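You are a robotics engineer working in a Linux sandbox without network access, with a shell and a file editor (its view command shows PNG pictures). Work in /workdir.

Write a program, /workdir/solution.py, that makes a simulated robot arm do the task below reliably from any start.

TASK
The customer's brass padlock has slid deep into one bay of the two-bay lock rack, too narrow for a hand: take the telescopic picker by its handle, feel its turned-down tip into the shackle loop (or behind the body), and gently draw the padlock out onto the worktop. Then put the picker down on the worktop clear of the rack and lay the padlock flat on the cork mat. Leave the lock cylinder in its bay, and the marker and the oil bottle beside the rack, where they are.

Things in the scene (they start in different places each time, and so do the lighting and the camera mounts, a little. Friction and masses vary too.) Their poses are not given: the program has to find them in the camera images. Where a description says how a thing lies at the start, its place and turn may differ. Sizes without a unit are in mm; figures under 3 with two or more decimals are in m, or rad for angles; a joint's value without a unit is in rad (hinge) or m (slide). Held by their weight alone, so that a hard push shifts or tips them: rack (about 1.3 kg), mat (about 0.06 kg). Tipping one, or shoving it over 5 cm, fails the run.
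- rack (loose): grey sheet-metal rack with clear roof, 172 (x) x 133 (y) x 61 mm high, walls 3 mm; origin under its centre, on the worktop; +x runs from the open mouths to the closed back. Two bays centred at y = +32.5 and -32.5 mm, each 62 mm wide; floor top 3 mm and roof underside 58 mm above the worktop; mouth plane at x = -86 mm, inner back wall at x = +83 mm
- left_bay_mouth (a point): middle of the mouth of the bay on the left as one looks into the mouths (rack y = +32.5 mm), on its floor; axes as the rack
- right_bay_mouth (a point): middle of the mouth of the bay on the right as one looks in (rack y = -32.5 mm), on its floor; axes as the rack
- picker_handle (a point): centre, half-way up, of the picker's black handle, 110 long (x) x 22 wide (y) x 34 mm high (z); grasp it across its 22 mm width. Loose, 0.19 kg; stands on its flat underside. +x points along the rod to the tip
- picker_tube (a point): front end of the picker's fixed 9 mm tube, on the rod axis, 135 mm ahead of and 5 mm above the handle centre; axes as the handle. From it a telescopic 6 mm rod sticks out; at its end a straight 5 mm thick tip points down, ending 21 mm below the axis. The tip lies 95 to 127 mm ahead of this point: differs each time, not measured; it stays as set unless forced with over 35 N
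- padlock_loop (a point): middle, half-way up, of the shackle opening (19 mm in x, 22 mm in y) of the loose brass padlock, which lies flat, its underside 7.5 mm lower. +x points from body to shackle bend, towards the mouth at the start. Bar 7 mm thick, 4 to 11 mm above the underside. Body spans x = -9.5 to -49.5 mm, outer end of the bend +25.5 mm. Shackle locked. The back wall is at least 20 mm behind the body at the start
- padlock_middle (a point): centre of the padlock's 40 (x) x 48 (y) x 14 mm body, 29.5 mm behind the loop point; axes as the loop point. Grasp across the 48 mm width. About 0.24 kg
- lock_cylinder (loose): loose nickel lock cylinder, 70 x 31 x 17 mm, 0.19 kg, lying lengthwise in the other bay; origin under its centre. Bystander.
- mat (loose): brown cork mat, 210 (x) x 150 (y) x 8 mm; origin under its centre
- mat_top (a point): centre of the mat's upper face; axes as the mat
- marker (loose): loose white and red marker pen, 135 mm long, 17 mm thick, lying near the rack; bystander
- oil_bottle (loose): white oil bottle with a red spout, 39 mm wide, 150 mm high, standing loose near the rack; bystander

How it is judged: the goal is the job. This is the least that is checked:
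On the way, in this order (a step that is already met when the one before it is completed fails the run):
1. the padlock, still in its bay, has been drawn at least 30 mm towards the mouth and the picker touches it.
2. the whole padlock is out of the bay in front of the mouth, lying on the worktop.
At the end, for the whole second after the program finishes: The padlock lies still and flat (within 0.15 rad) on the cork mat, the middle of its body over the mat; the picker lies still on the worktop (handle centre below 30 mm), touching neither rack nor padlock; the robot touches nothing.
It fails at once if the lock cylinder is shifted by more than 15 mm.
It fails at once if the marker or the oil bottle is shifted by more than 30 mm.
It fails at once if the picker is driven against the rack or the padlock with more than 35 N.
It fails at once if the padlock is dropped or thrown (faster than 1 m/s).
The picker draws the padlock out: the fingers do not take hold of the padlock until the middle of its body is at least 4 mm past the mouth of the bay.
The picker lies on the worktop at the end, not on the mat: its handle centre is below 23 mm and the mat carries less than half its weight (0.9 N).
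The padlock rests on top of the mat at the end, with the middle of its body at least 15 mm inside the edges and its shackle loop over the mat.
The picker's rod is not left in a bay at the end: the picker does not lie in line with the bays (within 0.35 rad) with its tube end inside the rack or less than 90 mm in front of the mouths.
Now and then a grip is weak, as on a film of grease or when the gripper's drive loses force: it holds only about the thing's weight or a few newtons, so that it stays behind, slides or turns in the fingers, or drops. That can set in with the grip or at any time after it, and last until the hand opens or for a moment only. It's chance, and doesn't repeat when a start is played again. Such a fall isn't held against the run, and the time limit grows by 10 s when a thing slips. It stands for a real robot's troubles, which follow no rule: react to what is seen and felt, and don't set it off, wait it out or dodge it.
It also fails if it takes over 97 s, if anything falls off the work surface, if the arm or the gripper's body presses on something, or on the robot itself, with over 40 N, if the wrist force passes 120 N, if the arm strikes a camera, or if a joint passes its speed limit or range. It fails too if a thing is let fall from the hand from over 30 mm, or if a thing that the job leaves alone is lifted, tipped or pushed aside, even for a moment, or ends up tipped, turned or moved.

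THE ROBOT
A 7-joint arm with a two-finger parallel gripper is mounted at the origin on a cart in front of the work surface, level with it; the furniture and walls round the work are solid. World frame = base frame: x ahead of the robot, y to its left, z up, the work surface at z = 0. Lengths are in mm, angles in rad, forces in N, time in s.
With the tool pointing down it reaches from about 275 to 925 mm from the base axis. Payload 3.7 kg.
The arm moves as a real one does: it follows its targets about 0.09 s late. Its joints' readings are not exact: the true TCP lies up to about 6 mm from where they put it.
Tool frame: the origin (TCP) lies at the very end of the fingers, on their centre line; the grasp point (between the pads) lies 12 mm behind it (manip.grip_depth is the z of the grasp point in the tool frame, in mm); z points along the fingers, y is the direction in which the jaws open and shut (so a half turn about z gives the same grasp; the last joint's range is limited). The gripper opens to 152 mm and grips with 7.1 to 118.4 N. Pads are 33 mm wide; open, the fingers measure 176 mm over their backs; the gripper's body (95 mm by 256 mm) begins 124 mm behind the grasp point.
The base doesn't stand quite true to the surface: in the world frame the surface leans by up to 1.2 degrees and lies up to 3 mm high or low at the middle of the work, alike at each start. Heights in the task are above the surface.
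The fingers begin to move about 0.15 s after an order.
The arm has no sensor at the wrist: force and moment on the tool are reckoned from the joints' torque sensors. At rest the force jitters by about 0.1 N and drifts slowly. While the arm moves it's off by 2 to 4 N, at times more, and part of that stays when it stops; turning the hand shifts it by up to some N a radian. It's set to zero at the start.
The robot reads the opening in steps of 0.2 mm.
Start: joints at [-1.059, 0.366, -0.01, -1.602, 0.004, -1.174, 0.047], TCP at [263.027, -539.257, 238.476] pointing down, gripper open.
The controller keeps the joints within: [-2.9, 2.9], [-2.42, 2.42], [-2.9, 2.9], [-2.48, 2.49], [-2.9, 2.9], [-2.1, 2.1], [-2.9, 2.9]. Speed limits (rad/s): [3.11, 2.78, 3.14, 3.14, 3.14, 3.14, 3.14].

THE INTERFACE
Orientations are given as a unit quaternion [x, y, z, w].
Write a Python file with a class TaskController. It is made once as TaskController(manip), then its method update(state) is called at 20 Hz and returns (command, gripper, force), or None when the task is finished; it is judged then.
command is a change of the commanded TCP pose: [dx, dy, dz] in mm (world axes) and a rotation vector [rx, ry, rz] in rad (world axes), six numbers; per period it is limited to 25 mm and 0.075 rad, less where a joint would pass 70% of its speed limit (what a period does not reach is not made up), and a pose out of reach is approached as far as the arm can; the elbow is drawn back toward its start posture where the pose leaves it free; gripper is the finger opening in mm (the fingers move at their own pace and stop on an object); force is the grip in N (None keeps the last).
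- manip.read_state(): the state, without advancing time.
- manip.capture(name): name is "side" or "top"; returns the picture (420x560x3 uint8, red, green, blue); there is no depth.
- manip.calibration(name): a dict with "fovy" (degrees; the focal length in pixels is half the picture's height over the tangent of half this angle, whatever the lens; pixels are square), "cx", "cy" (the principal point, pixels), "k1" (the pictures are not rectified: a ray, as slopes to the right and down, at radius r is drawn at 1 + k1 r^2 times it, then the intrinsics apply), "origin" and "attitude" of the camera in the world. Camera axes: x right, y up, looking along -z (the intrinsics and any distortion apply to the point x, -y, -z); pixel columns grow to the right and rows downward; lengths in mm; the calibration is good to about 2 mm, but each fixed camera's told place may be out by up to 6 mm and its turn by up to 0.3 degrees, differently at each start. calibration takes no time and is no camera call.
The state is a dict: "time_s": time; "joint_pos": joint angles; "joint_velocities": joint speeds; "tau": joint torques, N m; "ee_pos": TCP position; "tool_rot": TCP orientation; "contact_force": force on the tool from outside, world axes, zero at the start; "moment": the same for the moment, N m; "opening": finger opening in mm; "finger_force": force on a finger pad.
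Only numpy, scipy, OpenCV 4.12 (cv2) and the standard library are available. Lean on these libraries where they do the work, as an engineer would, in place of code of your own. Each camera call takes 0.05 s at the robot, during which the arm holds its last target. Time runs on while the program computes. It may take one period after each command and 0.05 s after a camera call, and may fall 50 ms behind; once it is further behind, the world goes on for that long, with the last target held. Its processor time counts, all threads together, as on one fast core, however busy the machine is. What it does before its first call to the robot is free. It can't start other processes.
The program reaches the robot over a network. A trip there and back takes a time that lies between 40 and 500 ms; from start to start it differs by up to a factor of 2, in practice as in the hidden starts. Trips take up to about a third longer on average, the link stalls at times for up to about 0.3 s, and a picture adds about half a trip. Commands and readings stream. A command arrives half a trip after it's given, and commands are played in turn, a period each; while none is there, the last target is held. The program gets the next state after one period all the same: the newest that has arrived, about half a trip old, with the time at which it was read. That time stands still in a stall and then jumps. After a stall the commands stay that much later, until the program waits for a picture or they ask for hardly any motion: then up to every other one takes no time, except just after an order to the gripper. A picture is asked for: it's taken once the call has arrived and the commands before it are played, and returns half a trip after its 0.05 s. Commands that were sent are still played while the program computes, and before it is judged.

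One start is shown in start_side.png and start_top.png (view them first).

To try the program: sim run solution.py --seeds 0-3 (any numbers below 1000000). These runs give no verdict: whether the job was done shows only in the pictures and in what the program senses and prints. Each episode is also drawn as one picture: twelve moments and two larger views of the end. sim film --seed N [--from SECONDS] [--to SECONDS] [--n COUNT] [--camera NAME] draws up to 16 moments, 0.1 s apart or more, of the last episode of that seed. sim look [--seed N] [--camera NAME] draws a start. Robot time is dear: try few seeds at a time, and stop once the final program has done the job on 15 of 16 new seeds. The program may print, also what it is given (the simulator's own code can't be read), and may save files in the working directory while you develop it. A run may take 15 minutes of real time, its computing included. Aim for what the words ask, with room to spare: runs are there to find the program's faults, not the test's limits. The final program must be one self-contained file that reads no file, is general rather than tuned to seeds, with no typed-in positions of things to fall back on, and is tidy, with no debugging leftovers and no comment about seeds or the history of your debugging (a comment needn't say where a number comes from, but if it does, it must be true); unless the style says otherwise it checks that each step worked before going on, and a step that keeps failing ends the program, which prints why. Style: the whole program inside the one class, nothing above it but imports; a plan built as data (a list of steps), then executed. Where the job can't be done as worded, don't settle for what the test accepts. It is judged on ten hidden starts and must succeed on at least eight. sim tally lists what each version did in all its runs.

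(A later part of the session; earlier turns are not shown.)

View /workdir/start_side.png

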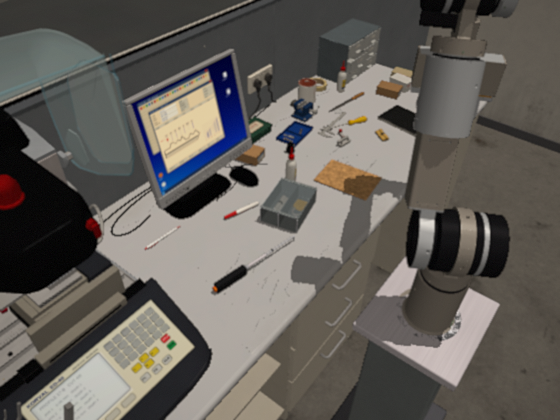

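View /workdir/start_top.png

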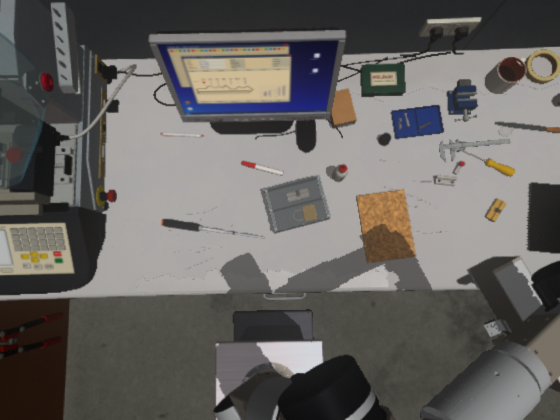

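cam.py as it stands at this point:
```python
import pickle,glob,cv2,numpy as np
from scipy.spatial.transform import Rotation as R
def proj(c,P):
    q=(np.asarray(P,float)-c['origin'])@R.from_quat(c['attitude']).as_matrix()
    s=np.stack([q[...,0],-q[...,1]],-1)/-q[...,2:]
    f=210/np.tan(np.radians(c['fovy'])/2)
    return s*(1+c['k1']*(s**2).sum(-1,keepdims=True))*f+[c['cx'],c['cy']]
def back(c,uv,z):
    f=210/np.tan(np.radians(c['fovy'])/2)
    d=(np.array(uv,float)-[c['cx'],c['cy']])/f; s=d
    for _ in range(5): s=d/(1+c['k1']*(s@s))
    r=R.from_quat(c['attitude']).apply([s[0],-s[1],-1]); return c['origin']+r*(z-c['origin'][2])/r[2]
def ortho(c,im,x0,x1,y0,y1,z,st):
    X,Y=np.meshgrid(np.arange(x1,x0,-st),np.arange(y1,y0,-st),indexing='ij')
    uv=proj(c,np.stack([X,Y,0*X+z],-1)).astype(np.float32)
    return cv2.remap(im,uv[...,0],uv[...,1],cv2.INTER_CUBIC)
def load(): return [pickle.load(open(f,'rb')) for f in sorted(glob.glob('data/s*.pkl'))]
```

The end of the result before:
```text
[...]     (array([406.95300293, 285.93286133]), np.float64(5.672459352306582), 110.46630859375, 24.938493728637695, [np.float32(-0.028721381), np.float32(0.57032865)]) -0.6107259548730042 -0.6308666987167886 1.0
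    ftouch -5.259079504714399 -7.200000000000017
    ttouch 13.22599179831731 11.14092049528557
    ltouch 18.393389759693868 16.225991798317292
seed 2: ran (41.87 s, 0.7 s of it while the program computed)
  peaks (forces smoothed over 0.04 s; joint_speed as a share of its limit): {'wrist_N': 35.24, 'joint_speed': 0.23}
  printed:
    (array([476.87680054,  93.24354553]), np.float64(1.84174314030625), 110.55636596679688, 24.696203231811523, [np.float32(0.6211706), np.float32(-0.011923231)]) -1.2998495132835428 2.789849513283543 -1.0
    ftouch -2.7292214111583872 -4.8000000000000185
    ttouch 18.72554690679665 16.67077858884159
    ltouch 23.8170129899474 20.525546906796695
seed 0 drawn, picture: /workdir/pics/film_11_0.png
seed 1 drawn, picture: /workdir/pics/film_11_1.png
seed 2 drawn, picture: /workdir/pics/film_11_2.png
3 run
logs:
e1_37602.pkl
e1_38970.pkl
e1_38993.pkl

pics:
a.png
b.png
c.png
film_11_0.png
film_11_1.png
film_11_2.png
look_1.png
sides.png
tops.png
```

View /workdir/pics/film_11_0.png

```bash
cd /workdir; python3 -c "import matplotlib; print(matplotlib.__version__)"; cat > v2.py <<'E'
from cam import *
np.set_printoptions(precision=2,suppress=True,linewidth=200)
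d=pickle.load(open('logs/e1_38993.pkl','rb'))
for i,l in enumerate(d['log']):
    if l['tag'] in('go','turn','ftouch','ttouch','ltouch') and i%3 and abs(l['contact_force'][2])<3: continue
    if l['tag'] in('go','turn','in','pull','up') and i%6: continue
    print(l['tag'],'%.2f'%l['time_s'],l['q'][:3],l['ee_pos']-l['q'][:3],l['contact_force'],l['moment'],'%.1f %.1f'%(l['opening'],l['finger_force']))
rows=[]
for f in sorted(glob.glob('logs/e1*')):
    d=pickle.load(open(f,'rb'))
    rows.append(np.vstack([cv2.resize(p[2][130:280,130:380,::-1],None,fx=2.6,fy=2.6,interpolation=2) for p in d['pics'][1:] if p[0] not in('up','in2')]))
cv2.imwrite('pics/a.png',np.hstack(rows))
E
python3 v2.py
```

View /workdir/pics/a.png

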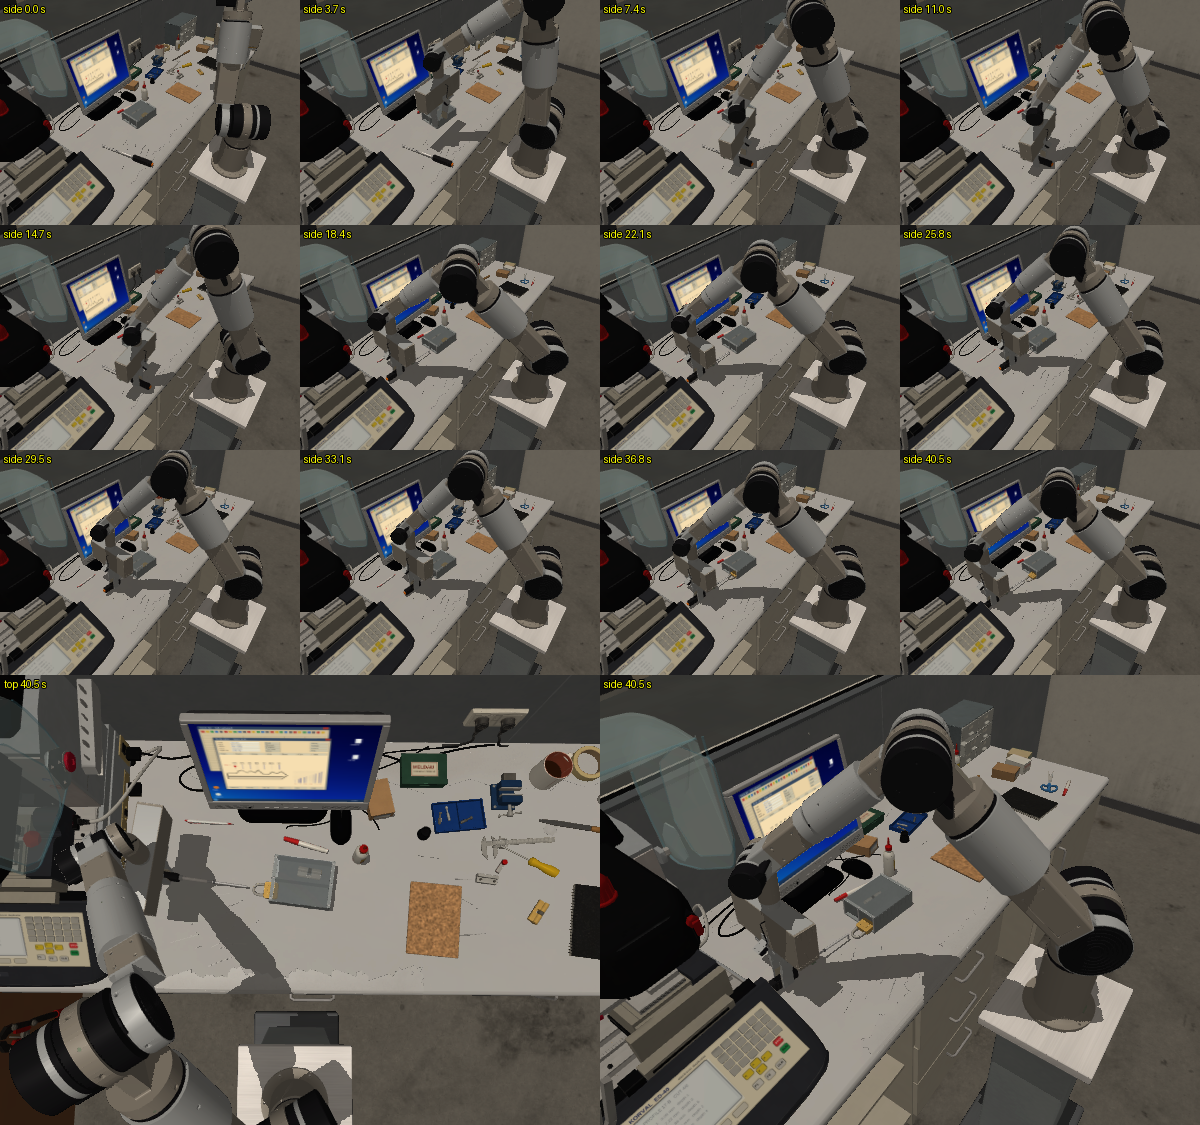

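```text
go 0.00 [ 263.39 -538.46  237.76] [-0.52 -0.34  0.  ] [0. 0. 0.] [-0. -0. -0.] 152.5 0.0
go 1.22 [ 286.39 -522.59  237.76] [-21.63 -15.34   0.65] [-0.9  -0.3  -0.92] [-0.04  0.1  -0.01] 141.8 0.0
go 1.52 [ 335.52 -482.73  237.67] [-34.27 -29.3    1.07] [-1.72 -0.67  0.45] [-0.09  0.22 -0.01] 75.6 0.0
go 1.82 [ 397.19 -417.56  237.06] [-39.56 -44.84   1.42] [-1.   -0.74 -0.02] [-0.09  0.17  0.01] 69.9 0.0
go 2.12 [ 456.42 -328.12  234.84] [-36.34 -60.1    2.7 ] [-2.6  -0.54 -1.62] [-0.09  0.48  0.05] 69.9 0.0
go 2.42 [ 500.   -220.21  229.36] [-24.95 -70.97   5.11] [-2.35 -0.88 -0.24] [-0.13  0.43  0.06] 69.9 0.0
go 2.71 [ 519.57 -104.18  218.93] [-10.24 -81.13   9.13] [-2.44 -0.66 -1.35] [-0.16  0.49  0.08] 69.9 0.0
go 3.02 [513.74   7.61 202.59] [  7.12 -70.32  12.58] [-2.73 -1.62 -0.49] [-0.25  0.52  0.09] 69.9 0.0
go 3.32 [487.97 104.23 181.01] [ 19.5  -62.01  16.46] [-4.12 -1.23  0.14] [-0.11  0.77  0.18] 69.9 0.0
go 3.62 [452.4  178.72 156.98] [ 23.59 -44.2   17.4 ] [-4.54 -2.46 -1.25] [-0.44  0.76  0.16] 69.9 0.0
go 3.92 [418.84 228.47 135.3 ] [ 22.81 -29.17  19.96] [-5.26 -0.85 -0.27] [-0.15  0.92  0.22] 69.9 0.0
go 4.22 [398.1  253.53 121.88] [11.01 -7.64 13.85] [-4.2  -2.02 -0.26] [-0.34  0.72  0.17] 69.9 0.0
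go 4.53 [395.21 256.75 109.39] [ 0.41  1.17 13.69] [-5.14 -2.13  0.74] [-0.35  0.88  0.23] 69.9 0.0
go 4.83 [395.21 256.75  53.9 ] [ 0.76  0.73 40.34] [-5.27 -2.23  0.41] [-0.35  0.9   0.24] 69.9 0.0
go 5.12 [395.21 256.75  18.  ] [-0.59 -0.29 17.31] [-5.81 -2.53 -1.24] [-0.39  0.91  0.25] 69.9 0.0
ftouch 5.28 [395.21 256.75  18.  ] [-1.27 -1.17  0.47] [-5.78 -2.59 -1.6 ] [-0.36  0.96  0.25] 69.9 0.0
ftouch 5.42 [395.21 256.75  18.  ] [-0.91 -3.03 -0.83] [-4.69 -2.29  0.13] [-0.34  0.84  0.26] 69.9 0.0
ftouch 5.57 [395.21 256.75  18.  ] [-2.95 -3.78 -0.83] [-5.26 -2.36 -0.63] [-0.37  0.87  0.22] 69.9 0.0
ftouch 5.72 [395.21 256.75  17.4 ] [-1.69 -2.38  1.01] [-4.55 -3.06 -0.54] [-0.49  0.79  0.21] 69.9 0.0
ftouch 5.88 [395.21 256.75  16.5 ] [ 0.05 -0.87  2.9 ] [-5.25 -2.01 -0.64] [-0.34  0.91  0.26] 69.9 0.0
ftouch 6.03 [395.21 256.75  15.6 ] [-0.33 -1.03  2.3 ] [-5.67 -1.91 -0.78] [-0.32  0.97  0.25] 69.9 0.0
ftouch 6.17 [395.21 256.75  14.7 ] [-0.04 -0.67  1.94] [-5.33 -1.54 -0.87] [-0.27  0.88  0.24] 69.9 0.0
ftouch 6.33 [395.21 256.75  13.8 ] [ 0.05 -0.57  1.83] [-5.15 -1.75 -0.78] [-0.27  0.88  0.23] 69.9 0.0
ftouch 6.47 [395.21 256.75  12.9 ] [ 0.11 -0.5   1.85] [-5.13 -1.56 -0.24] [-0.26  0.87  0.24] 69.9 0.0
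ftouch 6.62 [395.21 256.75  12.  ] [ 0.13 -0.48  1.91] [-5.33 -1.61 -0.14] [-0.27  0.9   0.25] 69.9 0.0
ftouch 6.78 [395.21 256.75  11.1 ] [ 0.14 -0.46  1.86] [-5.54 -1.47 -0.32] [-0.21  0.94  0.27] 69.9 0.0
ftouch 6.92 [395.21 256.75  10.2 ] [ 0.15 -0.46  1.91] [-5.85 -1.18 -0.13] [-0.15  0.99  0.26] 69.9 0.0
ftouch 7.08 [395.21 256.75   9.3 ] [ 0.15 -0.47  1.86] [-5.96 -1.42 -0.29] [-0.21  1.03  0.27] 69.9 0.0
ftouch 7.22 [395.21 256.75   8.4 ] [ 0.15 -0.46  1.91] [-5.83 -0.98 -0.14] [-0.13  0.98  0.27] 69.9 0.0
ftouch 7.38 [395.21 256.75   7.5 ] [ 0.15 -0.46  1.86] [-5.33 -1.65 -0.24] [-0.27  0.94  0.27] 69.9 0.0
ftouch 7.53 [395.21 256.75   6.6 ] [ 0.16 -0.46  1.86] [-4.82 -1.79 -0.3 ] [-0.29  0.82  0.22] 69.9 0.0
ftouch 7.67 [395.21 256.75   5.7 ] [ 0.16 -0.46  1.86] [-4.69 -1.37 -0.48] [-0.23  0.79  0.22] 69.9 0.0
ftouch 7.83 [395.21 256.75   4.8 ] [ 0.15 -0.46  1.86] [-4.51 -1.39 -0.58] [-0.22  0.77  0.21] 69.9 0.0
ftouch 7.97 [395.21 256.75   3.9 ] [ 0.15 -0.46  1.86] [-4.54 -1.7  -0.38] [-0.25  0.76  0.2 ] 69.9 0.0
ftouch 8.12 [395.21 256.75   3.  ] [ 0.16 -0.46  1.86] [-4.38 -1.27 -0.08] [-0.18  0.73  0.2 ] 69.9 0.0
ftouch 8.28 [395.21 256.75   2.1 ] [ 0.15 -0.46  1.86] [-4.77 -1.68  0.27] [-0.25  0.83  0.22] 69.9 0.0
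ftouch 8.43 [395.21 256.75   1.2 ] [ 0.15 -0.46  1.86] [-5.24 -2.04  0.57] [-0.27  0.9   0.24] 69.9 0.0
ftouch 8.57 [395.21 256.75   0.3 ] [ 0.15 -0.45  1.86] [-5.11 -1.94  0.5 ] [-0.25  0.87  0.24] 69.9 0.0
ftouch 8.72 [395.21 256.75  -0.6 ] [ 0.15 -0.46  1.91] [-5.18 -2.14  0.49] [-0.31  0.89  0.24] 69.9 0.0
ftouch 8.87 [395.21 256.75  -1.5 ] [ 0.15 -0.46  1.91] [-5.24 -1.83  0.37] [-0.26  0.88  0.23] 69.9 0.0
ftouch 9.01 [395.21 256.75  -2.4 ] [ 0.15 -0.46  1.96] [-5.71 -2.39  0.56] [-0.36  0.98  0.26] 69.9 0.0
ftouch 9.17 [395.21 256.75  -3.3 ] [ 0.14 -0.46  1.91] [-5.78 -2.42  0.38] [-0.36  0.98  0.27] 69.9 0.0
ftouch 9.32 [395.21 256.75  -4.2 ] [ 0.15 -0.47  1.86] [-5.72 -2.32  0.88] [-0.32  0.96  0.26] 69.9 0.0
ftouch 9.45 [395.21 256.75  -5.1 ] [ 0.16 -0.46  2.01] [-5.78 -2.39  0.43] [-0.34  0.99  0.27] 69.9 0.0
ftouch 9.62 [395.21 256.75  -6.  ] [ 0.14 -0.49  1.89] [-5.48 -2.62  0.46] [-0.41  0.95  0.26] 69.9 0.0
ftouch 9.78 [395.21 256.75  -6.6 ] [ 0.16 -0.45  1.81] [-8.63 -2.7  17.31] [-1.06  1.54  0.15] 69.9 8.5
ftouch 9.82 [395.21 256.75  -6.6 ] [ 0.19 -0.45  1.78] [-11.01  -3.23  25.12] [-1.54  2.23  0.03] 69.9 12.4
ftouch 9.87 [395.21 256.75  -6.6 ] [ 0.2  -0.45  1.76] [-11.71  -2.88  29.01] [-1.61  2.36  0.01] 69.9 14.3
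ftouch 9.93 [395.21 256.75  -6.6 ] [ 0.2  -0.45  1.74] [-12.84  -3.12  35.04] [-1.91  2.69 -0.04] 69.9 17.2
ftouch 9.97 [395.21 256.75  -6.6 ] [ 0.21 -0.45  1.75] [-13.26  -3.47  34.07] [-1.95  2.73 -0.04] 69.9 16.8
ftouch 10.03 [395.21 256.75  -6.6 ] [ 0.2  -0.45  1.76] [-12.63  -3.41  31.34] [-1.86  2.59 -0.01] 69.9 15.5
ftouch 10.07 [395.21 256.75  -6.6 ] [ 0.21 -0.45  1.76] [-12.58  -3.56  31.36] [-1.85  2.58 -0.01] 69.9 15.4
ftouch 10.12 [395.21 256.75  -6.6 ] [ 0.21 -0.45  1.76] [-12.79  -3.38  31.96] [-1.88  2.65 -0.04] 69.9 15.7
ftouch 10.17 [395.21 256.75  -6.6 ] [ 0.21 -0.45  1.76] [-13.1   -3.52  32.48] [-1.94  2.7  -0.03] 69.9 15.9
ftouch 10.22 [395.21 256.75  -6.6 ] [ 0.21 -0.45  1.76] [-13.22  -3.59  32.8 ] [-1.97  2.75 -0.03] 69.9 16.1
ftouch 10.28 [395.21 256.75  -6.6 ] [ 0.22 -0.45  1.76] [-13.32  -3.83  33.23] [-2.02  2.8  -0.06] 69.9 16.3
ftouch 10.32 [395.21 256.75  -6.6 ] [ 0.23 -0.45  1.76] [-13.61  -3.71  33.68] [-2.04  2.85 -0.05] 69.9 16.5
ftouch 10.38 [395.21 256.75  -6.3 ] [ 0.23 -0.45  1.46] [-13.68  -3.83  34.07] [-2.06  2.91 -0.06] 69.9 16.6
ftouch 10.43 [395.21 256.75  -6.  ] [ 0.23 -0.46  1.16] [-13.78  -3.93  34.31] [-2.09  2.96 -0.06] 69.9 16.8
ftouch 10.47 [395.21 256.75  -5.7 ] [ 0.24 -0.45  0.87] [-13.94  -3.82  34.65] [-2.12  2.99 -0.08] 69.9 17.0
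ftouch 10.53 [395.21 256.75  -5.4 ] [ 0.24 -0.45  0.58] [-14.13  -4.18  32.64] [-2.12  3.03 -0.07] 69.9 16.0
ftouch 10.57 [395.21 256.75  -5.1 ] [ 0.24 -0.45  0.3 ] [-12.97  -4.37  25.61] [-1.87  2.73 -0.03] 69.9 12.4
ftouch 10.62 [395.21 256.75  -4.8 ] [ 0.24 -0.45  0.03] [-11.83  -4.48  19.94] [-1.67  2.49  0.  ] 69.9 9.6
ftouch 10.68 [395.21 256.75  -4.5 ] [ 0.25 -0.45 -0.24] [-10.45  -4.74  12.56] [-1.42  2.17  0.04] 69.9 5.9
ftouch 10.72 [395.21 256.75  -4.2 ] [ 0.26 -0.44 -0.51] [-9.6  -4.88  7.97] [-1.25  1.99  0.06] 69.9 3.5
ftouch 10.76 [395.21 256.75  -3.9 ] [ 0.3  -0.41 -0.78] [-8.58 -4.91  3.42] [-0.96  1.63  0.15] 69.9 1.3
ftouch 10.82 [395.21 256.75  -3.6 ] [ 0.94  0.   -0.83] [-5.58 -3.29  0.93] [-0.46  0.95  0.26] 69.9 0.0
ftouch 10.97 [395.21 256.75  -2.7 ] [ 1.81  0.58 -1.3 ] [-5.7  -2.83  0.07] [-0.42  0.97  0.26] 69.9 0.0
ftouch 11.12 [395.21 256.75  -1.8 ] [ 0.54 -0.33 -1.94] [-6.21 -2.94 -0.65] [-0.48  1.04  0.28] 69.9 0.0
grasp 11.17 [395.21 256.75  -1.5 ] [ 0.19 -0.59 -2.14] [-6.19 -2.73 -0.86] [-0.47  1.02  0.27] 69.9 0.0
grasp 11.22 [395.21 256.75  -0.76] [-0.12 -0.81 -2.76] [-5.94 -2.66 -0.98] [-0.47  1.02  0.27] 69.9 0.0
grasp 11.28 [395.21 256.75   0.2 ] [-0.35 -0.98 -3.62] [-6.61 -2.71 -1.2 ] [-0.48  1.1   0.29] 69.9 0.0
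grasp 11.32 [395.21 256.75   1.17] [-0.52 -1.11 -4.5 ] [-6.32 -2.76 -1.26] [-0.47  1.06  0.28] 69.9 0.0
grasp 11.37 [395.21 256.75   1.91] [-0.72 -1.25 -5.13] [-6.58 -2.53 -1.01] [-0.45  1.11  0.3 ] 69.9 0.0
grasp 11.42 [395.21 256.75   2.21] [-0.98 -1.43 -5.12] [-6.3  -2.68 -1.72] [-0.44  1.05  0.28] 69.9 0.0
grasp 11.47 [395.21 256.75   2.21] [-1.05 -1.47 -4.21] [-6.37 -2.49 -2.14] [-0.46  1.06  0.28] 69.9 0.0
grasp 11.53 [395.21 256.75   2.21] [-0.8  -1.27 -2.6 ] [-6.05 -2.05 -1.37] [-0.34  1.03  0.28] 69.9 0.0
grasp 11.57 [395.21 256.75   2.21] [-0.49 -1.04 -1.4 ] [-5.7  -1.85 -1.31] [-0.36  0.97  0.25] 69.9 0.0
grasp 11.62 [395.21 256.75   2.21] [-0.04 -0.68 -0.12] [-6.01 -1.88 -0.44] [-0.32  1.01  0.27] 69.9 0.0
grasp 11.67 [395.21 256.75   2.21] [ 0.17 -0.5   0.4 ] [-5.85 -2.14 -0.68] [-0.37  0.97  0.27] 69.9 0.0
grasp 11.72 [395.21 256.75   2.21] [ 0.24 -0.42  0.66] [-5.41 -2.23 -0.91] [-0.4   0.93  0.24] 69.2 0.0
grasp 11.78 [395.21 256.75   2.21] [ 0.18 -0.43  0.69] [-5.38 -2.28 -1.11] [-0.4   0.94  0.25] 62.4 0.0
grasp 11.82 [395.21 256.75   2.21] [ 0.15 -0.44  0.72] [-5.31 -2.34 -1.39] [-0.4   0.93  0.25] 54.3 0.0
grasp 11.87 [395.21 256.75   2.21] [ 0.15 -0.44  0.76] [-5.48 -2.36 -1.25] [-0.41  0.92  0.25] 43.6 0.0
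grasp 11.93 [395.21 256.75   2.21] [ 0.19 -0.37  0.82] [-7.3   1.3   1.39] [0.77 1.34 0.17] 30.8 2.1
grasp 11.97 [395.21 256.75   2.21] [ 0.28 -0.31  0.9 ] [-6.16 -1.48 -0.63] [-0.3   1.08 -0.27] 21.8 80.0
grasp 12.02 [395.21 256.75   2.21] [ 0.33 -0.37  0.91] [-5.24 -2.82 -3.1 ] [-0.52  0.94  0.24] 21.8 79.6
grasp 12.07 [395.21 256.75   2.21] [ 0.35 -0.46  0.94] [-5.23 -2.77 -3.22] [-0.47  0.95  0.25] 21.8 79.6
grasp 12.12 [395.21 256.75   2.21] [ 0.26 -0.44  0.96] [-5.12 -2.53 -3.05] [-0.44  0.91  0.24] 21.8 79.6
grasp 12.18 [395.21 256.75   2.21] [ 0.15 -0.37  0.96] [-5.21 -2.51 -3.14] [-0.45  0.93  0.24] 21.8 79.6
grasp 12.22 [395.21 256.75   2.21] [ 0.11 -0.39  0.97] [-5.37 -2.37 -3.14] [-0.45  0.93  0.24] 21.8 79.6
grasp 12.28 [395.21 256.75   2.21] [ 0.09 -0.43  1.  ] [-5.44 -2.41 -3.16] [-0.41  0.97  0.24] 21.8 79.6
grasp 12.31 [395.21 256.75   2.21] [ 0.07 -0.46  1.01] [-5.46 -2.23 -3.06] [-0.41  0.95  0.24] 21.8 79.6
grasp 12.37 [395.21 256.75   2.21] [ 0.04 -0.49  1.04] [-5.35 -2.19 -2.94] [-0.39  0.97  0.24] 21.8 79.6
grasp 12.42 [395.21 256.75   2.21] [ 0.02 -0.52  1.06] [-5.64 -2.26 -3.22] [-0.4   0.98  0.26] 21.8 79.6
grasp 12.47 [395.21 256.75   2.21] [ 0.15 -0.39  1.25] [-5.42 -2.32 -2.77] [-0.43  0.93  0.23] 21.8 79.6
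grasp 12.52 [395.21 256.75   2.21] [ 0.43 -0.18  1.38] [-4.68 -2.01 -3.02] [-0.38  0.85  0.22] 21.8 79.6
grasp 12.57 [395.21 256.75   2.21] [ 0.62 -0.03  1.49] [-4.85 -1.96 -2.65] [-0.36  0.86  0.22] 21.8 79.6
grasp 12.62 [395.21 256.75   2.21] [ 0.62 -0.03  1.51] [-4.92 -2.04 -2.9 ] [-0.36  0.87  0.22] 21.8 79.6
grasp 12.67 [395.21 256.75   2.21] [ 0.6  -0.06  1.52] [-5.05 -2.12 -2.94] [-0.36  0.87  0.22] 21.8 79.6
grasp 12.72 [395.21 256.75   2.21] [ 0.57 -0.08  1.54] [-4.96 -1.93 -3.  ] [-0.36  0.88  0.22] 21.8 79.6
grasp 12.77 [395.21 256.75   2.21] [ 0.55 -0.1   1.56] [-4.83 -1.94 -2.84] [-0.33  0.87  0.23] 21.8 79.6
grasp 12.82 [395.21 256.75   2.21] [ 0.51 -0.12  1.57] [-4.78 -1.84 -2.84] [-0.33  0.85  0.22] 21.8 79.6
grasp 12.88 [395.21 256.75   2.21] [ 0.48 -0.15  1.59] [-4.82 -1.87 -2.76] [-0.35  0.84  0.22] 21.8 79.6
grasp 12.93 [395.21 256.75   2.21] [ 0.47 -0.17  1.61] [-4.76 -2.   -2.77] [-0.37  0.83  0.2 ] 21.8 79.6
lift 12.97 [395.21 256.75   3.54] [ 0.44 -0.18  0.29] [-4.67 -2.05 -2.79] [-0.37  0.82  0.21] 21.8 79.6
lift 13.32 [395.21 256.75   6.87] [ 0.37 -0.25 -3.  ] [-4.56 -2.2  -2.68] [-0.37  0.82  0.21] 21.8 79.6
lift 13.38 [395.21 256.75  11.21] [ 0.36 -0.25 -7.33] [-4.59 -2.08 -2.68] [-0.37  0.84  0.2 ] 21.8 79.6
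lift 13.42 [395.21 256.75  15.54] [  0.42  -0.19 -11.56] [-4.56 -1.55 -2.81] [-0.27  0.83  0.22] 21.8 79.6
lift 13.47 [395.21 256.75  18.87] [ -0.13  -0.54 -14.42] [-4.95 -1.41 -2.91] [-0.25  0.87  0.24] 21.8 79.6
lift 13.52 [395.21 256.75  20.21] [ -1.16  -1.25 -14.79] [-5.55 -1.29 -3.86] [-0.23  0.97  0.26] 21.8 79.6
lift 13.57 [395.21 256.75  20.21] [ -2.24  -1.84 -11.39] [-5.49 -3.02 -3.99] [-0.49  0.94  0.22] 21.8 79.6
lift 13.62 [395.21 256.75  20.21] [-2.24 -1.64 -7.87] [-5.76 -3.13 -3.54] [-0.57  0.97  0.23] 21.8 79.6
lift 13.67 [395.21 256.75  20.21] [-1.47 -0.88 -3.78] [-5.35 -2.35 -2.06] [-0.43  0.94  0.24] 21.8 79.6
lift 13.72 [395.21 256.75  20.21] [-0.56 -0.08 -0.92] [-4.91 -2.33 -2.12] [-0.46  0.84  0.23] 21.8 79.6
lift 13.78 [395.21 256.75  20.21] [-0.06  0.4   0.49] [-4.5  -2.13 -2.42] [-0.4   0.79  0.21] 21.8 79.6
lift 13.82 [395.21 256.75  20.21] [-0.09  0.44  0.66] [-4.56 -2.27 -2.88] [-0.43  0.82  0.21] 21.8 79.6
lift 13.86 [395.21 256.75  20.21] [-0.14  0.42  0.66] [-5.   -2.4  -3.11] [-0.43  0.86  0.22] 21.8 79.6
lift 13.92 [395.21 256.75  20.21] [-0.15  0.39  0.66] [-5.07 -2.22 -3.04] [-0.41  0.87  0.22] 21.8 79.6
lift 13.97 [395.21 256.75  20.21] [-0.12  0.34  0.67] [-5.31 -2.13 -2.84] [-0.39  0.92  0.25] 21.8 79.6
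lift 14.02 [395.21 256.75  20.21] [-0.1   0.29  0.68] [-5.06 -2.07 -3.  ] [-0.38  0.89  0.23] 21.8 79.6
lift 14.07 [395.21 256.75  20.21] [-0.08  0.22  0.7 ] [-5.09 -1.99 -3.12] [-0.36  0.91  0.23] 21.8 79.6
lift 14.12 [395.21 256.75  20.21] [-0.06  0.17  0.71] [-5.03 -2.07 -2.87] [-0.36  0.91  0.23] 21.8 79.6
turn 14.42 [398.39 260.38  20.21] [-2.87 -4.06  1.05] [-5.86 -2.42 -2.91] [-0.43  1.03  0.24] 21.8 79.6
turn 14.72 [408.08 270.36  20.21] [-4.77 -7.07  4.03] [-6.33 -2.54 -2.78] [-0.41  1.12  0.27] 21.8 79.6
turn 15.03 [425.2  285.01  20.21] [-10.14  -9.98   3.62] [-5.69 -1.56 -2.43] [-0.22  0.98  0.22] 21.8 79.6
turn 15.32 [450.44 301.81  20.21] [-15.62 -10.98   3.73] [-5.23 -0.58 -2.48] [-0.08  0.9   0.18] 21.8 79.6
turn 15.62 [483.07 317.6   20.21] [-20.4   -9.92   3.83] [-2.34  0.2  -2.51] [0.04 0.5  0.09] 21.8 79.6
turn 15.92 [520.32 329.46  20.21] [-24.34  -7.13   3.94] [-1.89  1.11 -3.03] [0.24 0.41 0.1 ] 21.8 79.6
turn 16.22 [557.76 335.95  20.21] [-27.04   1.39   3.99] [-1.85  0.8  -1.56] [0.21 0.32 0.05] 21.8 79.6
turn 16.52 [590.39 337.6   20.21] [-22.45   4.98   4.08] [ 0.14 -0.27 -2.42] [-0.04  0.05 -0.06] 21.8 79.6
turn 16.82 [613.71 336.59  20.21] [-18.54   6.45   4.39] [ 0.98 -0.39 -2.93] [-0.02 -0.08 -0.03] 21.8 79.6
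turn 17.12 [624.04 335.55  20.21] [-6.82  3.77  5.34] [ 1.44 -0.4  -1.83] [-0.03 -0.22 -0.02] 21.8 79.6
pitch 17.23 [624.27 335.53  20.5 ] [-2.82  3.15  4.71] [ 1.35 -1.18 -2.21] [-0.12 -0.18 -0.03] 21.8 79.6
pitch 17.27 [624.27 335.53  21.24] [-1.76  2.86  3.45] [ 1.61 -1.39 -2.84] [-0.17 -0.2  -0.04] 21.8 79.6
pitch 17.32 [624.27 335.53  22.21] [-0.83  2.32  1.55] [ 1.75 -1.2  -2.69] [-0.14 -0.27 -0.04] 21.8 79.6
pitch 17.37 [624.27 335.53  23.17] [-0.59  1.85 -0.2 ] [ 1.59 -2.08 -2.52] [-0.27 -0.26 -0.06] 21.8 79.6
pitch 17.42 [624.27 335.53  23.91] [-0.43  1.74 -2.03] [ 1.6  -2.02 -2.12] [-0.29 -0.27 -0.06] 21.8 79.6
pitch 17.47 [624.27 335.53  24.21] [-0.37  2.14 -3.84] [ 1.13 -1.86 -2.53] [-0.32 -0.15 -0.1 ] 21.8 79.6
pitch 17.52 [624.27 335.53  24.21] [ 0.02  1.66 -5.34] [ 1.44 -0.98 -4.44] [-0.22 -0.2  -0.08] 21.8 79.6
pitch 17.57 [624.27 335.53  24.21] [ 0.05  0.07 -5.16] [ 1.1  -1.24 -5.15] [-0.21 -0.15 -0.04] 21.8 79.6
pitch 17.62 [624.27 335.53  24.21] [ 0.28 -1.61 -3.59] [ 0.57 -1.81 -4.7 ] [-0.27 -0.02 -0.03] 21.8 79.6
pitch 17.68 [624.27 335.53  24.21] [ 0.77 -2.42 -1.43] [ 0.75 -2.41 -3.23] [-0.38 -0.08 -0.04] 21.8 79.6
< truncated lines 144-145 >
...81  0.53 -2.38] [ 0.02 -0.08  0.02] 21.8 79.6
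pitch 17.82 [624.27 335.53  24.21] [ 0.96 -0.31  1.15] [ 1.24 -0.08 -2.12] [-0.06 -0.14  0.01] 21.8 79.6
pitch 17.88 [624.27 335.53  24.21] [ 0.61 -0.14  0.81] [ 1.25 -0.08 -2.96] [-0.08 -0.16  0.01] 21.8 79.6
pitch 17.93 [624.27 335.53  24.21] [ 0.19 -0.05  0.43] [ 1.65 -0.28 -2.74] [-0.13 -0.26 -0.01] 21.8 79.6
pitch 17.97 [624.27 335.53  24.21] [-0.06 -0.02  0.21] [ 1.87 -0.51 -2.34] [-0.15 -0.32 -0.  ] 21.8 79.6
ttouch 18.02 [624.27 335.53  24.21] [-0.22  0.01  0.13] [ 2.25 -0.53 -1.97] [-0.16 -0.37 -0.  ] 21.8 79.6
ttouch 18.48 [624.27 335.53  24.21] [ 0.18 -0.24  0.76] [ 2.39 -0.85 -2.08] [-0.21 -0.41 -0.03] 21.8 79.6
ttouch 18.63 [624.27 335.53  24.21] [-0.01 -0.91  0.13] [ 2.1  -1.01 -2.64] [-0.22 -0.34 -0.01] 21.8 79.6
ttouch 18.77 [624.27 335.53  24.21] [ 0.1  -0.51  0.77] [ 1.77 -0.68 -2.61] [-0.18 -0.29 -0.02] 21.8 79.6
ttouch 18.93 [624.27 335.53  23.31] [ 0.22 -0.42  1.87] [ 2.01 -1.06 -2.54] [-0.24 -0.32 -0.03] 21.8 79.6
ttouch 19.07 [624.27 335.53  22.41] [ 0.24 -0.5   2.47] [ 2.24 -1.46 -2.47] [-0.28 -0.36 -0.03] 21.8 79.6
ttouch 19.23 [624.27 335.53  21.51] [ 0.16 -0.5   2.28] [ 2.04 -0.33 -2.14] [-0.15 -0.34 -0.01] 21.8 79.6
ttouch 19.38 [624.27 335.53  20.61] [ 0.12 -0.48  2.25] [ 1.46 -0.89 -2.96] [-0.21 -0.23 -0.03] 21.8 79.6
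ttouch 19.53 [624.27 335.53  19.71] [ 0.12 -0.47  2.23] [ 2.23 -0.57 -2.22] [-0.17 -0.37  0.  ] 21.8 79.6
ttouch 19.68 [624.27 335.53  18.81] [ 0.14 -0.46  2.3 ] [ 2.15 -0.18 -1.64] [-0.09 -0.38  0.02] 21.8 79.6
ttouch 19.82 [624.27 335.53  17.91] [ 0.14 -0.45  2.36] [ 2.12 -0.63 -1.4 ] [-0.18 -0.4   0.  ] 21.8 79.6
ttouch 19.98 [624.27 335.53  17.01] [ 0.14 -0.45  2.31] [ 2.06 -0.55 -1.27] [-0.15 -0.38  0.01] 21.8 79.6
ttouch 20.13 [624.27 335.53  16.11] [ 0.13 -0.46  2.25] [ 2.06  0.12 -1.1 ] [-0.05 -0.38  0.02] 21.8 79.6
ttouch 20.27 [624.27 335.53  15.21] [ 0.14 -0.46  2.31] [ 2.12 -0.52 -1.65] [-0.13 -0.37 -0.  ] 21.8 79.6
ttouch 20.43 [624.27 335.53  14.31] [ 0.14 -0.46  2.31] [ 2.44 -1.02 -1.75] [-0.23 -0.43 -0.02] 21.8 79.6
ttouch 20.57 [624.27 335.53  13.41] [ 0.14 -0.46  2.31] [ 2.85 -0.88 -1.58] [-0.22 -0.48 -0.  ] 21.8 79.6
ttouch 20.73 [624.27 335.53  12.51] [ 0.14 -0.46  2.26] [ 2.9  -0.48 -1.53] [-0.17 -0.52  0.01] 21.8 79.6
ttouch 20.88 [624.27 335.53  11.61] [ 0.15 -0.47  2.29] [ 2.3  -0.68 -0.6 ] [-0.33 -0.39 -0.02] 21.8 79.6
ttouch 21.03 [624.27 335.53  10.71] [ 0.2  -0.44  2.41] [ 2.3  -0.03  0.52] [-0.48 -0.34 -0.03] 21.8 79.6
ttouch 21.18 [624.27 335.53   9.81] [ 0.26 -0.42  2.51] [1.87 0.34 2.43] [-0.72 -0.23 -0.06] 21.8 79.6
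ttouch 21.22 [624.27 335.53   9.51] [ 0.27 -0.4   2.64] [2.24 0.32 3.02] [-0.75 -0.27 -0.05] 21.8 79.6
ttouch 21.27 [624.27 335.53   9.51] [ 0.29 -0.4   2.33] [2.07 0.65 3.53] [-0.83 -0.25 -0.05] 21.8 79.6
ttouch 21.33 [624.27 335.53   9.51] [ 0.32 -0.39  2.03] [1.87 0.99 4.19] [-0.86 -0.18 -0.05] 21.8 79.6
ttouch 21.38 [624.27 335.53   9.51] [ 0.33 -0.38  1.82] [1.83 1.04 4.97] [-0.92 -0.22 -0.05] 21.8 79.6
ttouch 21.43 [624.27 335.53   9.51] [ 0.38 -0.4   1.57] [3.02 1.13 4.94] [-1.09 -0.46  0.11] 21.8 79.7
ttouch 21.48 [624.27 335.53   9.51] [ 0.47 -0.59  1.35] [2.29 0.73 4.81] [-1.2  -0.26  0.04] 21.8 79.8
ttouch 21.53 [624.27 335.53   9.51] [ 0.4  -0.7   1.08] [2.06 1.25 5.21] [-1.22 -0.22  0.06] 21.8 79.8
ttouch 21.58 [624.27 335.53   9.51] [ 0.36 -0.7   0.88] [2.61 0.56 4.66] [-1.33 -0.39  0.21] 21.8 79.9
ttouch 21.63 [624.27 335.53   9.51] [ 0.32 -0.79  0.68] [2.65 0.43 4.58] [-1.37 -0.32  0.13] 21.8 79.9
ttouch 21.68 [624.27 335.53   9.51] [ 0.28 -0.82  0.5 ] [2.86 0.74 4.88] [-1.4  -0.36  0.15] 21.8 79.9
ttouch 21.73 [624.27 335.53   9.51] [ 0.24 -0.81  0.34] [2.74 0.78 4.96] [-1.34 -0.34  0.14] 21.8 79.9
ttouch 21.78 [624.27 335.53   9.51] [ 0.14 -0.81  0.13] [3.14 1.11 4.83] [-1.28 -0.4   0.15] 21.8 79.9
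ttouch 21.82 [624.27 335.53   9.51] [ 0.07 -0.81  0.2 ] [2.97 0.6  4.79] [-1.37 -0.37  0.16] 21.8 79.9
ttouch 21.88 [624.27 335.53   9.81] [ 0.08 -0.83  0.17] [ 2.57 -0.2   4.19] [-1.4  -0.33  0.13] 21.8 79.9
ttouch 21.93 [624.27 335.53  10.11] [ 0.09 -0.84  0.14] [ 2.71 -0.26  4.14] [-1.34 -0.37  0.14] 21.8 79.9
ttouch 21.98 [624.27 335.53  10.41] [ 0.06 -0.83 -0.03] [ 2.54 -0.21  3.5 ] [-1.3  -0.36  0.16] 21.8 79.9
ttouch 22.02 [624.27 335.53  10.71] [ 0.03 -0.84 -0.3 ] [ 2.73 -0.24  3.4 ] [-1.28 -0.39  0.17] 21.8 79.9
ttouch 22.08 [624.27 335.53  11.01] [-0.02 -0.82 -0.6 ] [ 2.71 -0.33  3.36] [-1.3  -0.42  0.2 ] 21.8 79.9
ttouch 22.15 [624.27 335.53  11.91] [ 0.01 -0.81 -1.37] [ 2.53 -0.8   2.77] [-1.37 -0.38  0.19] 21.8 79.9
ttouch 22.38 [624.27 335.53  12.81] [ 0.28 -0.19 -1.16] [ 1.93 -0.54  1.03] [-0.9  -0.21  0.03] 21.8 79.9
ttouch 22.53 [624.27 335.53  13.71] [ 0.39  0.13 -1.78] [ 1.89 -0.29  0.05] [-0.74 -0.21  0.01] 21.8 79.9
up 22.83 [624.27 335.53  25.54] [  1.76   0.77 -11.49] [ 2.12  0.01 -2.73] [-0.08 -0.28  0.03] 21.8 79.9
up 23.13 [624.27 335.53  32.83] [ -1.3   -1.18 -14.14] [ 2.77 -0.78 -3.71] [-0.21 -0.42 -0.01] 21.8 79.9
in 23.42 [624.25 335.34  32.83] [-2.22 -1.68  0.59] [ 2.03 -0.69 -2.25] [-0.19 -0.3  -0.02] 21.8 79.9
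in 24.06 [623.3  327.11  32.83] [1.28 8.09 1.64] [ 1.34 -1.79 -3.16] [-0.35 -0.18 -0.06] 21.8 79.9
in 24.51 [621.31 309.77  32.83] [ 4.53 22.    1.23] [ 2.04 -0.03 -1.36] [-0.03 -0.3   0.01] 21.8 79.9
in 24.80 [618.75 287.53  32.83] [ 3.57 28.74  0.27] [ 1.35  1.03 -1.91] [ 0.09 -0.22  0.05] 21.8 79.9
in 25.09 [616.11 264.59  32.83] [ 4.1  31.05  0.87] [ 2.06 -0.   -2.78] [-0.07 -0.3   0.01] 21.8 79.9
in 25.39 [613.87 245.15  32.83] [ 3.71 27.51  0.79] [ 3.37 -1.1  -1.9 ] [-0.22 -0.59 -0.  ] 21.8 79.9
in 25.70 [612.52 233.41  32.83] [ 1.78 19.17  0.62] [ 1.68 -1.02 -1.  ] [-0.23 -0.34 -0.01] 21.8 79.9
in 26.00 [612.33 231.75  32.83] [0.62 4.53 0.72] [ 2.09 -0.65 -0.67] [-0.17 -0.41  0.01] 21.8 79.9
in 26.31 [612.33 231.75  32.83] [ 0.18 -0.67  0.74] [ 1.84 -0.99 -2.38] [-0.22 -0.29 -0.02] 21.8 79.9
in2 26.41 [612.19 230.65  32.83] [0.34 0.39 0.72] [ 1.62 -0.91 -2.36] [-0.22 -0.25 -0.02] 21.8 79.9
in2 26.77 [611.83 227.9   32.83] [0.69 2.93 0.68] [ 1.65 -1.26 -2.46] [-0.28 -0.24 -0.04] 21.8 79.9
in2 26.81 [611.36 224.31  32.83] [1.16 6.5  0.68] [ 1.62 -1.27 -2.39] [-0.27 -0.26 -0.03] 21.8 79.9
in2 26.86 [610.88 220.73  32.83] [1.51 9.81 0.58] [ 1.42 -0.69 -2.32] [-0.22 -0.22 -0.04] 21.8 79.9
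in2 26.92 [610.52 217.98  32.83] [ 1.62 11.12  0.42] [ 1.76  0.08 -2.73] [-0.11 -0.25 -0.03] 21.8 79.9
in2 26.92 [610.38 216.88  32.83] [ 1.77 12.22  0.42] [ 1.76  0.08 -2.73] [-0.11 -0.25 -0.03] 21.8 79.9
in2 26.92 [610.38 216.88  32.83] [ 1.77 12.22  0.42] [ 1.76  0.08 -2.73] [-0.11 -0.25 -0.03] 21.8 79.9
in2 26.92 [610.38 216.88  32.83] [ 1.77 12.22  0.42] [ 1.76  0.08 -2.73] [-0.11 -0.25 -0.03] 21.8 79.9
in2 26.92 [610.38 216.88  32.83] [ 1.77 12.22  0.42] [ 1.76  0.08 -2.73] [-0.11 -0.25 -0.03] 21.8 79.9
in2 27.16 [610.38 216.88  32.83] [0.9  2.09 1.24] [ 2.92 -0.52 -2.52] [-0.13 -0.44  0.03] 21.8 79.9
in2 27.21 [610.38 216.88  32.83] [0.97 2.15 1.24] [ 2.25 -0.03 -2.81] [-0.08 -0.37  0.01] 21.8 79.9
in2 27.27 [610.38 216.88  32.83] [1.08 1.6  1.02] [ 3.21  0.65 -2.81] [ 0.   -0.47  0.02] 21.8 79.9
in2 27.32 [610.38 216.88  32.83] [0.59 0.1  0.68] [ 2.76 -0.48 -3.55] [-0.14 -0.4   0.02] 21.8 79.9
in2 27.37 [610.38 216.88  32.83] [ 0.2  -0.96  0.61] [ 2.48 -1.46 -3.14] [-0.28 -0.37 -0.02] 21.8 79.9
in2 27.42 [610.38 216.88  32.83] [ 0.18 -1.26  0.69] [ 2.94 -0.73 -2.57] [-0.16 -0.46  0.02] 21.8 79.9
in2 27.46 [610.38 216.88  32.83] [ 0.21 -1.27  0.75] [ 2.84 -0.51 -2.66] [-0.14 -0.47  0.01] 21.8 79.9
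ltouch 27.51 [610.38 216.88  32.83] [ 0.22 -1.26  0.77] [ 3.01 -0.25 -2.52] [-0.13 -0.47  0.01] 21.8 79.9
ltouch 27.98 [610.38 216.88  32.83] [ 0.21 -1.25  0.76] [ 2.54 -0.43 -2.63] [-0.12 -0.41  0.01] 21.8 79.9
ltouch 28.13 [610.38 216.88  32.83] [ 0.21 -1.26  0.76] [ 2.58 -0.31 -2.53] [-0.13 -0.43  0.01] 21.8 79.9
ltouch 28.27 [610.38 216.88  32.83] [ 0.21 -1.25  0.76] [ 2.7  -0.39 -2.6 ] [-0.13 -0.41  0.01] 21.8 79.9
ltouch 28.42 [610.38 216.88  31.93] [ 0.21 -1.25  1.67] [ 2.56 -0.26 -2.47] [-0.12 -0.43  0.01] 21.8 79.9
ltouch 28.42 [610.38 216.88  31.03] [ 0.21 -1.25  2.57] [ 2.56 -0.26 -2.47] [-0.12 -0.43  0.01] 21.8 79.9
ltouch 28.74 [610.38 216.88  30.13] [ 0.81 -0.29  3.41] [ 2.56 -0.5  -2.6 ] [-0.13 -0.42  0.01] 21.8 79.9
ltouch 28.88 [610.38 216.88  29.23] [0.72 0.1  4.28] [ 2.41 -0.43 -2.58] [-0.11 -0.36  0.01] 21.8 79.9
ltouch 29.04 [610.38 216.88  28.33] [ 0.53 -0.    4.67] [ 2.21 -0.63 -2.58] [-0.18 -0.35  0.  ] 21.8 79.9
ltouch 29.18 [610.38 216.88  27.43] [0.86 0.09 5.44] [ 2.06 -0.89 -2.4 ] [-0.23 -0.34 -0.01] 21.8 79.9
ltouch 29.34 [610.38 216.88  26.53] [1.24 0.22 6.23] [ 2.13 -0.89 -2.27] [-0.23 -0.33 -0.01] 21.8 79.9
ltouch 29.49 [610.38 216.88  25.63] [ 1.21 -0.47  5.43] [ 2.19 -1.06 -2.15] [-0.29 -0.35 -0.03] 21.8 79.9
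ltouch 29.64 [610.38 216.88  24.73] [ 0.57 -1.12  3.75] [ 1.93 -0.81 -2.93] [-0.21 -0.28 -0.  ] 21.8 79.9
ltouch 29.78 [610.38 216.88  23.83] [ 0.21 -0.39  3.21] [ 1.81  0.06 -2.2 ] [-0.08 -0.31  0.01] 21.8 79.9
ltouch 29.94 [610.38 216.88  22.93] [ 0.18 -0.38  3.07] [ 1.83 -0.27 -2.12] [-0.13 -0.3   0.01] 21.8 79.9
ltouch 30.08 [610.38 216.88  22.03] [ 0.17 -0.4   3.11] [ 2.24 -0.74 -1.75] [-0.2  -0.37 -0.01] 21.8 79.9
ltouch 30.15 [610.38 216.88  21.13] [ 0.16 -0.42  3.6 ] [ 2.11 -0.49 -1.49] [-0.14 -0.4   0.02] 21.8 79.9
ltouch 30.38 [610.38 216.88  20.23] [ 0.15 -0.45  3.09] [ 2.54 -0.3  -1.98] [-0.13 -0.43  0.02] 21.8 79.9
ltouch 30.53 [610.38 216.88  19.33] [ 0.16 -0.48  3.09] [ 2.64 -0.88 -1.32] [-0.23 -0.46 -0.01] 21.8 79.9
ltouch 30.69 [610.38 216.88  18.43] [ 0.16 -0.5   3.04] [ 2.55 -0.73 -1.25] [-0.19 -0.46 -0.01] 21.8 79.9
ltouch 30.84 [610.38 216.88  17.53] [ 0.16 -0.52  3.05] [ 2.68 -0.53 -0.67] [-0.18 -0.51  0.02] 21.8 79.9
ltouch 30.98 [610.38 216.88  16.63] [ 0.16 -0.54  3.1 ] [ 2.22 -1.01 -0.73] [-0.25 -0.43 -0.02] 21.8 79.9
ltouch 31.13 [610.38 216.88  15.73] [ 0.16 -0.57  3.1 ] [ 2.38 -1.07 -0.73] [-0.25 -0.47 -0.01] 21.8 79.9
ltouch 31.29 [610.38 216.88  14.83] [ 0.17 -0.58  3.06] [ 2.72 -1.1  -1.36] [-0.3  -0.5  -0.02] 21.8 79.9
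ltouch 31.43 [610.38 216.88  13.93] [ 0.21 -0.6   3.18] [ 2.68 -0.78  0.16] [-0.5  -0.44 -0.03] 21.8 79.9
ltouch 31.59 [610.38 216.88  13.63] [ 0.28 -0.59  2.65] [ 2.2  -0.3   2.06] [-0.78 -0.31 -0.06] 21.8 79.9
ltouch 31.69 [610.38 216.88  13.63] [ 0.33 -0.6   2.1 ] [2.39 0.15 3.17] [-0.93 -0.31 -0.03] 21.8 79.9
ltouch 31.74 [610.38 216.88  13.63] [ 0.34 -0.59  1.82] [2.23 0.1  4.14] [-1.06 -0.27 -0.04] 21.8 79.9
ltouch 31.78 [610.38 216.88  13.63] [ 0.35 -0.6   1.58] [2.34 0.27 4.55] [-1.12 -0.28 -0.04] 21.8 79.9
ltouch 31.82 [610.38 216.88  13.63] [ 0.36 -0.61  1.39] [2.35 0.25 5.32] [-1.21 -0.26 -0.05] 21.8 79.9
ltouch 31.82 [610.38 216.88  13.63] [ 0.36 -0.61  1.39] [2.35 0.25 5.32] [-1.21 -0.26 -0.05] 21.8 79.9
ltouch 31.82 [610.38 216.88  13.63] [ 0.36 -0.61  1.39] [2.35 0.25 5.32] [-1.21 -0.26 -0.05] 21.8 79.9
ltouch 31.82 [610.38 216.88  13.63] [ 0.36 -0.61  1.39] [2.35 0.25 5.32] [-1.21 -0.26 -0.05] 21.8 79.9
ltouch 32.04 [610.38 216.88  13.63] [ 0.36 -0.63  0.89] [2.94 0.47 5.97] [-1.39 -0.35  0.  ] 21.8 79.9
ltouch 32.08 [610.38 216.88  13.63] [ 0.35 -0.63  0.89] [2.93 0.43 5.96] [-1.38 -0.34 -0.01] 21.8 79.9
ltouch 32.14 [610.38 216.88  13.93] [ 0.35 -0.62  0.59] [2.86 0.33 6.1 ] [-1.39 -0.34 -0.01] 21.8 79.9
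ltouch 32.19 [610.38 216.88  14.23] [ 0.35 -0.62  0.29] [2.8  0.41 6.07] [-1.39 -0.33 -0.01] 21.8 79.9
ltouch 32.24 [610.38 216.88  14.53] [ 0.36 -0.63 -0.01] [2.88 0.41 5.99] [-1.39 -0.35 -0.01] 21.8 79.9
ltouch 32.29 [610.38 216.88  14.83] [ 0.36 -0.63 -0.31] [2.87 0.39 6.06] [-1.38 -0.34 -0.02] 21.8 79.9
ltouch 32.34 [610.38 216.88  15.13] [ 0.35 -0.63 -0.61] [2.88 0.36 6.06] [-1.4  -0.33 -0.02] 21.8 79.9
ltouch 32.39 [610.38 216.88  15.43] [ 0.35 -0.62 -0.91] [2.86 0.47 6.13] [-1.39 -0.34 -0.  ] 21.8 79.9
ltouch 32.43 [610.38 216.88  15.73] [ 0.36 -0.62 -1.21] [2.89 0.38 5.99] [-1.38 -0.34 -0.02] 21.8 79.9
ltouch 32.49 [610.38 216.88  16.03] [ 0.36 -0.62 -1.51] [2.88 0.43 5.98] [-1.39 -0.34 -0.03] 21.8 79.9
ltouch 32.53 [610.38 216.88  16.33] [ 0.36 -0.62 -1.81] [2.92 0.34 5.94] [-1.39 -0.34 -0.02] 21.8 79.9
ltouch 32.58 [610.38 216.88  16.63] [ 0.36 -0.62 -2.11] [2.92 0.49 6.04] [-1.4  -0.34 -0.01] 21.8 79.9
ltouch 32.64 [610.38 216.88  16.93] [ 0.36 -0.62 -2.41] [2.82 0.29 6.25] [-1.4  -0.33 -0.01] 21.8 79.9
ltouch 32.69 [610.38 216.88  17.23] [ 0.36 -0.62 -2.71] [2.64 0.27 6.08] [-1.41 -0.34 -0.01] 21.8 79.9
ltouch 32.73 [610.38 216.88  17.53] [ 0.36 -0.62 -3.01] [2.79 0.28 6.05] [-1.39 -0.34 -0.02] 21.8 79.9
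ltouch 32.79 [610.38 216.88  17.83] [ 0.36 -0.62 -3.31] [2.7  0.29 6.17] [-1.4  -0.34 -0.01] 21.8 79.9
ltouch 32.84 [610.38 216.88  18.13] [ 0.36 -0.63 -3.6 ] [2.88 0.44 6.02] [-1.39 -0.34 -0.02] 21.8 79.9
ltouch 32.89 [610.38 216.88  18.43] [ 0.36 -0.62 -3.91] [2.76 0.34 6.18] [-1.4  -0.33 -0.01] 21.8 79.9
pull 32.92 [610.38 216.88  18.41] [ 0.35 -0.63 -3.88] [2.76 0.31 6.12] [-1.4  -0.34 -0.01] 21.8 79.9
pull 33.55 [610.38 216.93  18.05] [ 0.35 -0.67 -3.53] [2.88 0.39 6.06] [-1.39 -0.33 -0.02] 21.8 79.9
pull 33.84 [610.67 219.28  18.05] [ 0.06 -3.03 -3.53] [2.87 0.3  6.03] [-1.39 -0.34 -0.  ] 21.8 79.9
pull 34.15 [611.33 224.8   18.05] [-0.94 -8.65 -3.54] [3.64 0.65 5.82] [-1.31 -0.55  0.17] 21.8 79.9
pull 34.44 [612.33 233.03  18.05] [ -1.91 -10.22  -1.07] [ 1.99 -3.17 -0.82] [-0.9  -0.27 -0.09] 21.8 79.9
pull 34.75 [613.59 243.49  18.05] [-1.43 -6.49  0.6 ] [ 1.99 -1.98 -1.36] [-0.51 -0.34 -0.03] 21.8 79.9
pull 35.04 [615.07 255.74  18.05] [-1.19 -8.24  0.58] [ 1.91 -1.17 -2.47] [-0.3  -0.29 -0.01] 21.8 79.9
pull 35.35 [616.71 269.3   18.05] [-1.01 -9.02  0.69] [ 1.96 -2.26 -2.08] [-0.48 -0.31 -0.05] 21.8 79.9
pull 35.64 [618.44 283.71  18.05] [ -1.05 -10.04   0.71] [ 2.37 -1.89 -2.68] [-0.39 -0.33 -0.03] 21.8 79.9
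pull 35.95 [620.23 298.51  18.05] [-1.02 -9.86  0.71] [ 1.61 -1.74 -1.33] [-0.43 -0.29 -0.03] 21.8 79.9
pull 36.23 [622.01 313.22  18.05] [ -1.11 -10.58   0.71] [ 3.   -1.28 -2.78] [-0.3  -0.51  0.01] 21.8 79.9
pull 36.55 [623.72 327.4   18.05] [-0.96 -9.36  0.7 ] [ 2.11 -1.9  -1.99] [-0.42 -0.34 -0.04] 21.8 79.9
pull 36.84 [625.31 340.57  18.05] [-0.92 -9.04  0.7 ] [ 2.48 -2.05 -1.52] [-0.43 -0.45 -0.03] 21.8 79.9
pull 37.15 [626.72 352.28  18.05] [-0.75 -7.68  0.71] [ 1.71 -2.3  -1.45] [-0.48 -0.31 -0.05] 21.8 79.9
pull 37.44 [627.9  362.05  18.05] [-0.55 -6.78  0.82] [ 2.54 -2.48 -0.61] [-0.78 -0.41 -0.05] 21.8 79.9
pull 37.75 [628.79 369.43  18.05] [-0.46 -4.73  0.65] [ 1.71 -2.51 -1.26] [-0.49 -0.3  -0.08] 21.8 79.9
pull 38.05 [629.34 373.94  18.05] [-0.18 -2.95  0.7 ] [ 1.39 -1.25 -2.18] [-0.25 -0.24 -0.04] 21.8 79.9
pull 38.35 [629.49 375.19  18.05] [ 0.08 -0.83  0.71] [ 3.03 -2.04 -2.18] [-0.42 -0.5  -0.07] 21.8 79.9
pull 38.64 [629.49 375.19  18.05] [ 0.03 -0.2   0.69] [ 2.8  -2.01 -2.47] [-0.4  -0.45 -0.06] 21.8 79.9
Traceback (most recent call last):
  File "<string>", line 1, in <module>
    import matplotlib; print(matplotlib.__version__)
    ^^^^^^^^^^^^^^^^^
ModuleNotFoundError: No module named 'matplotlib'
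```

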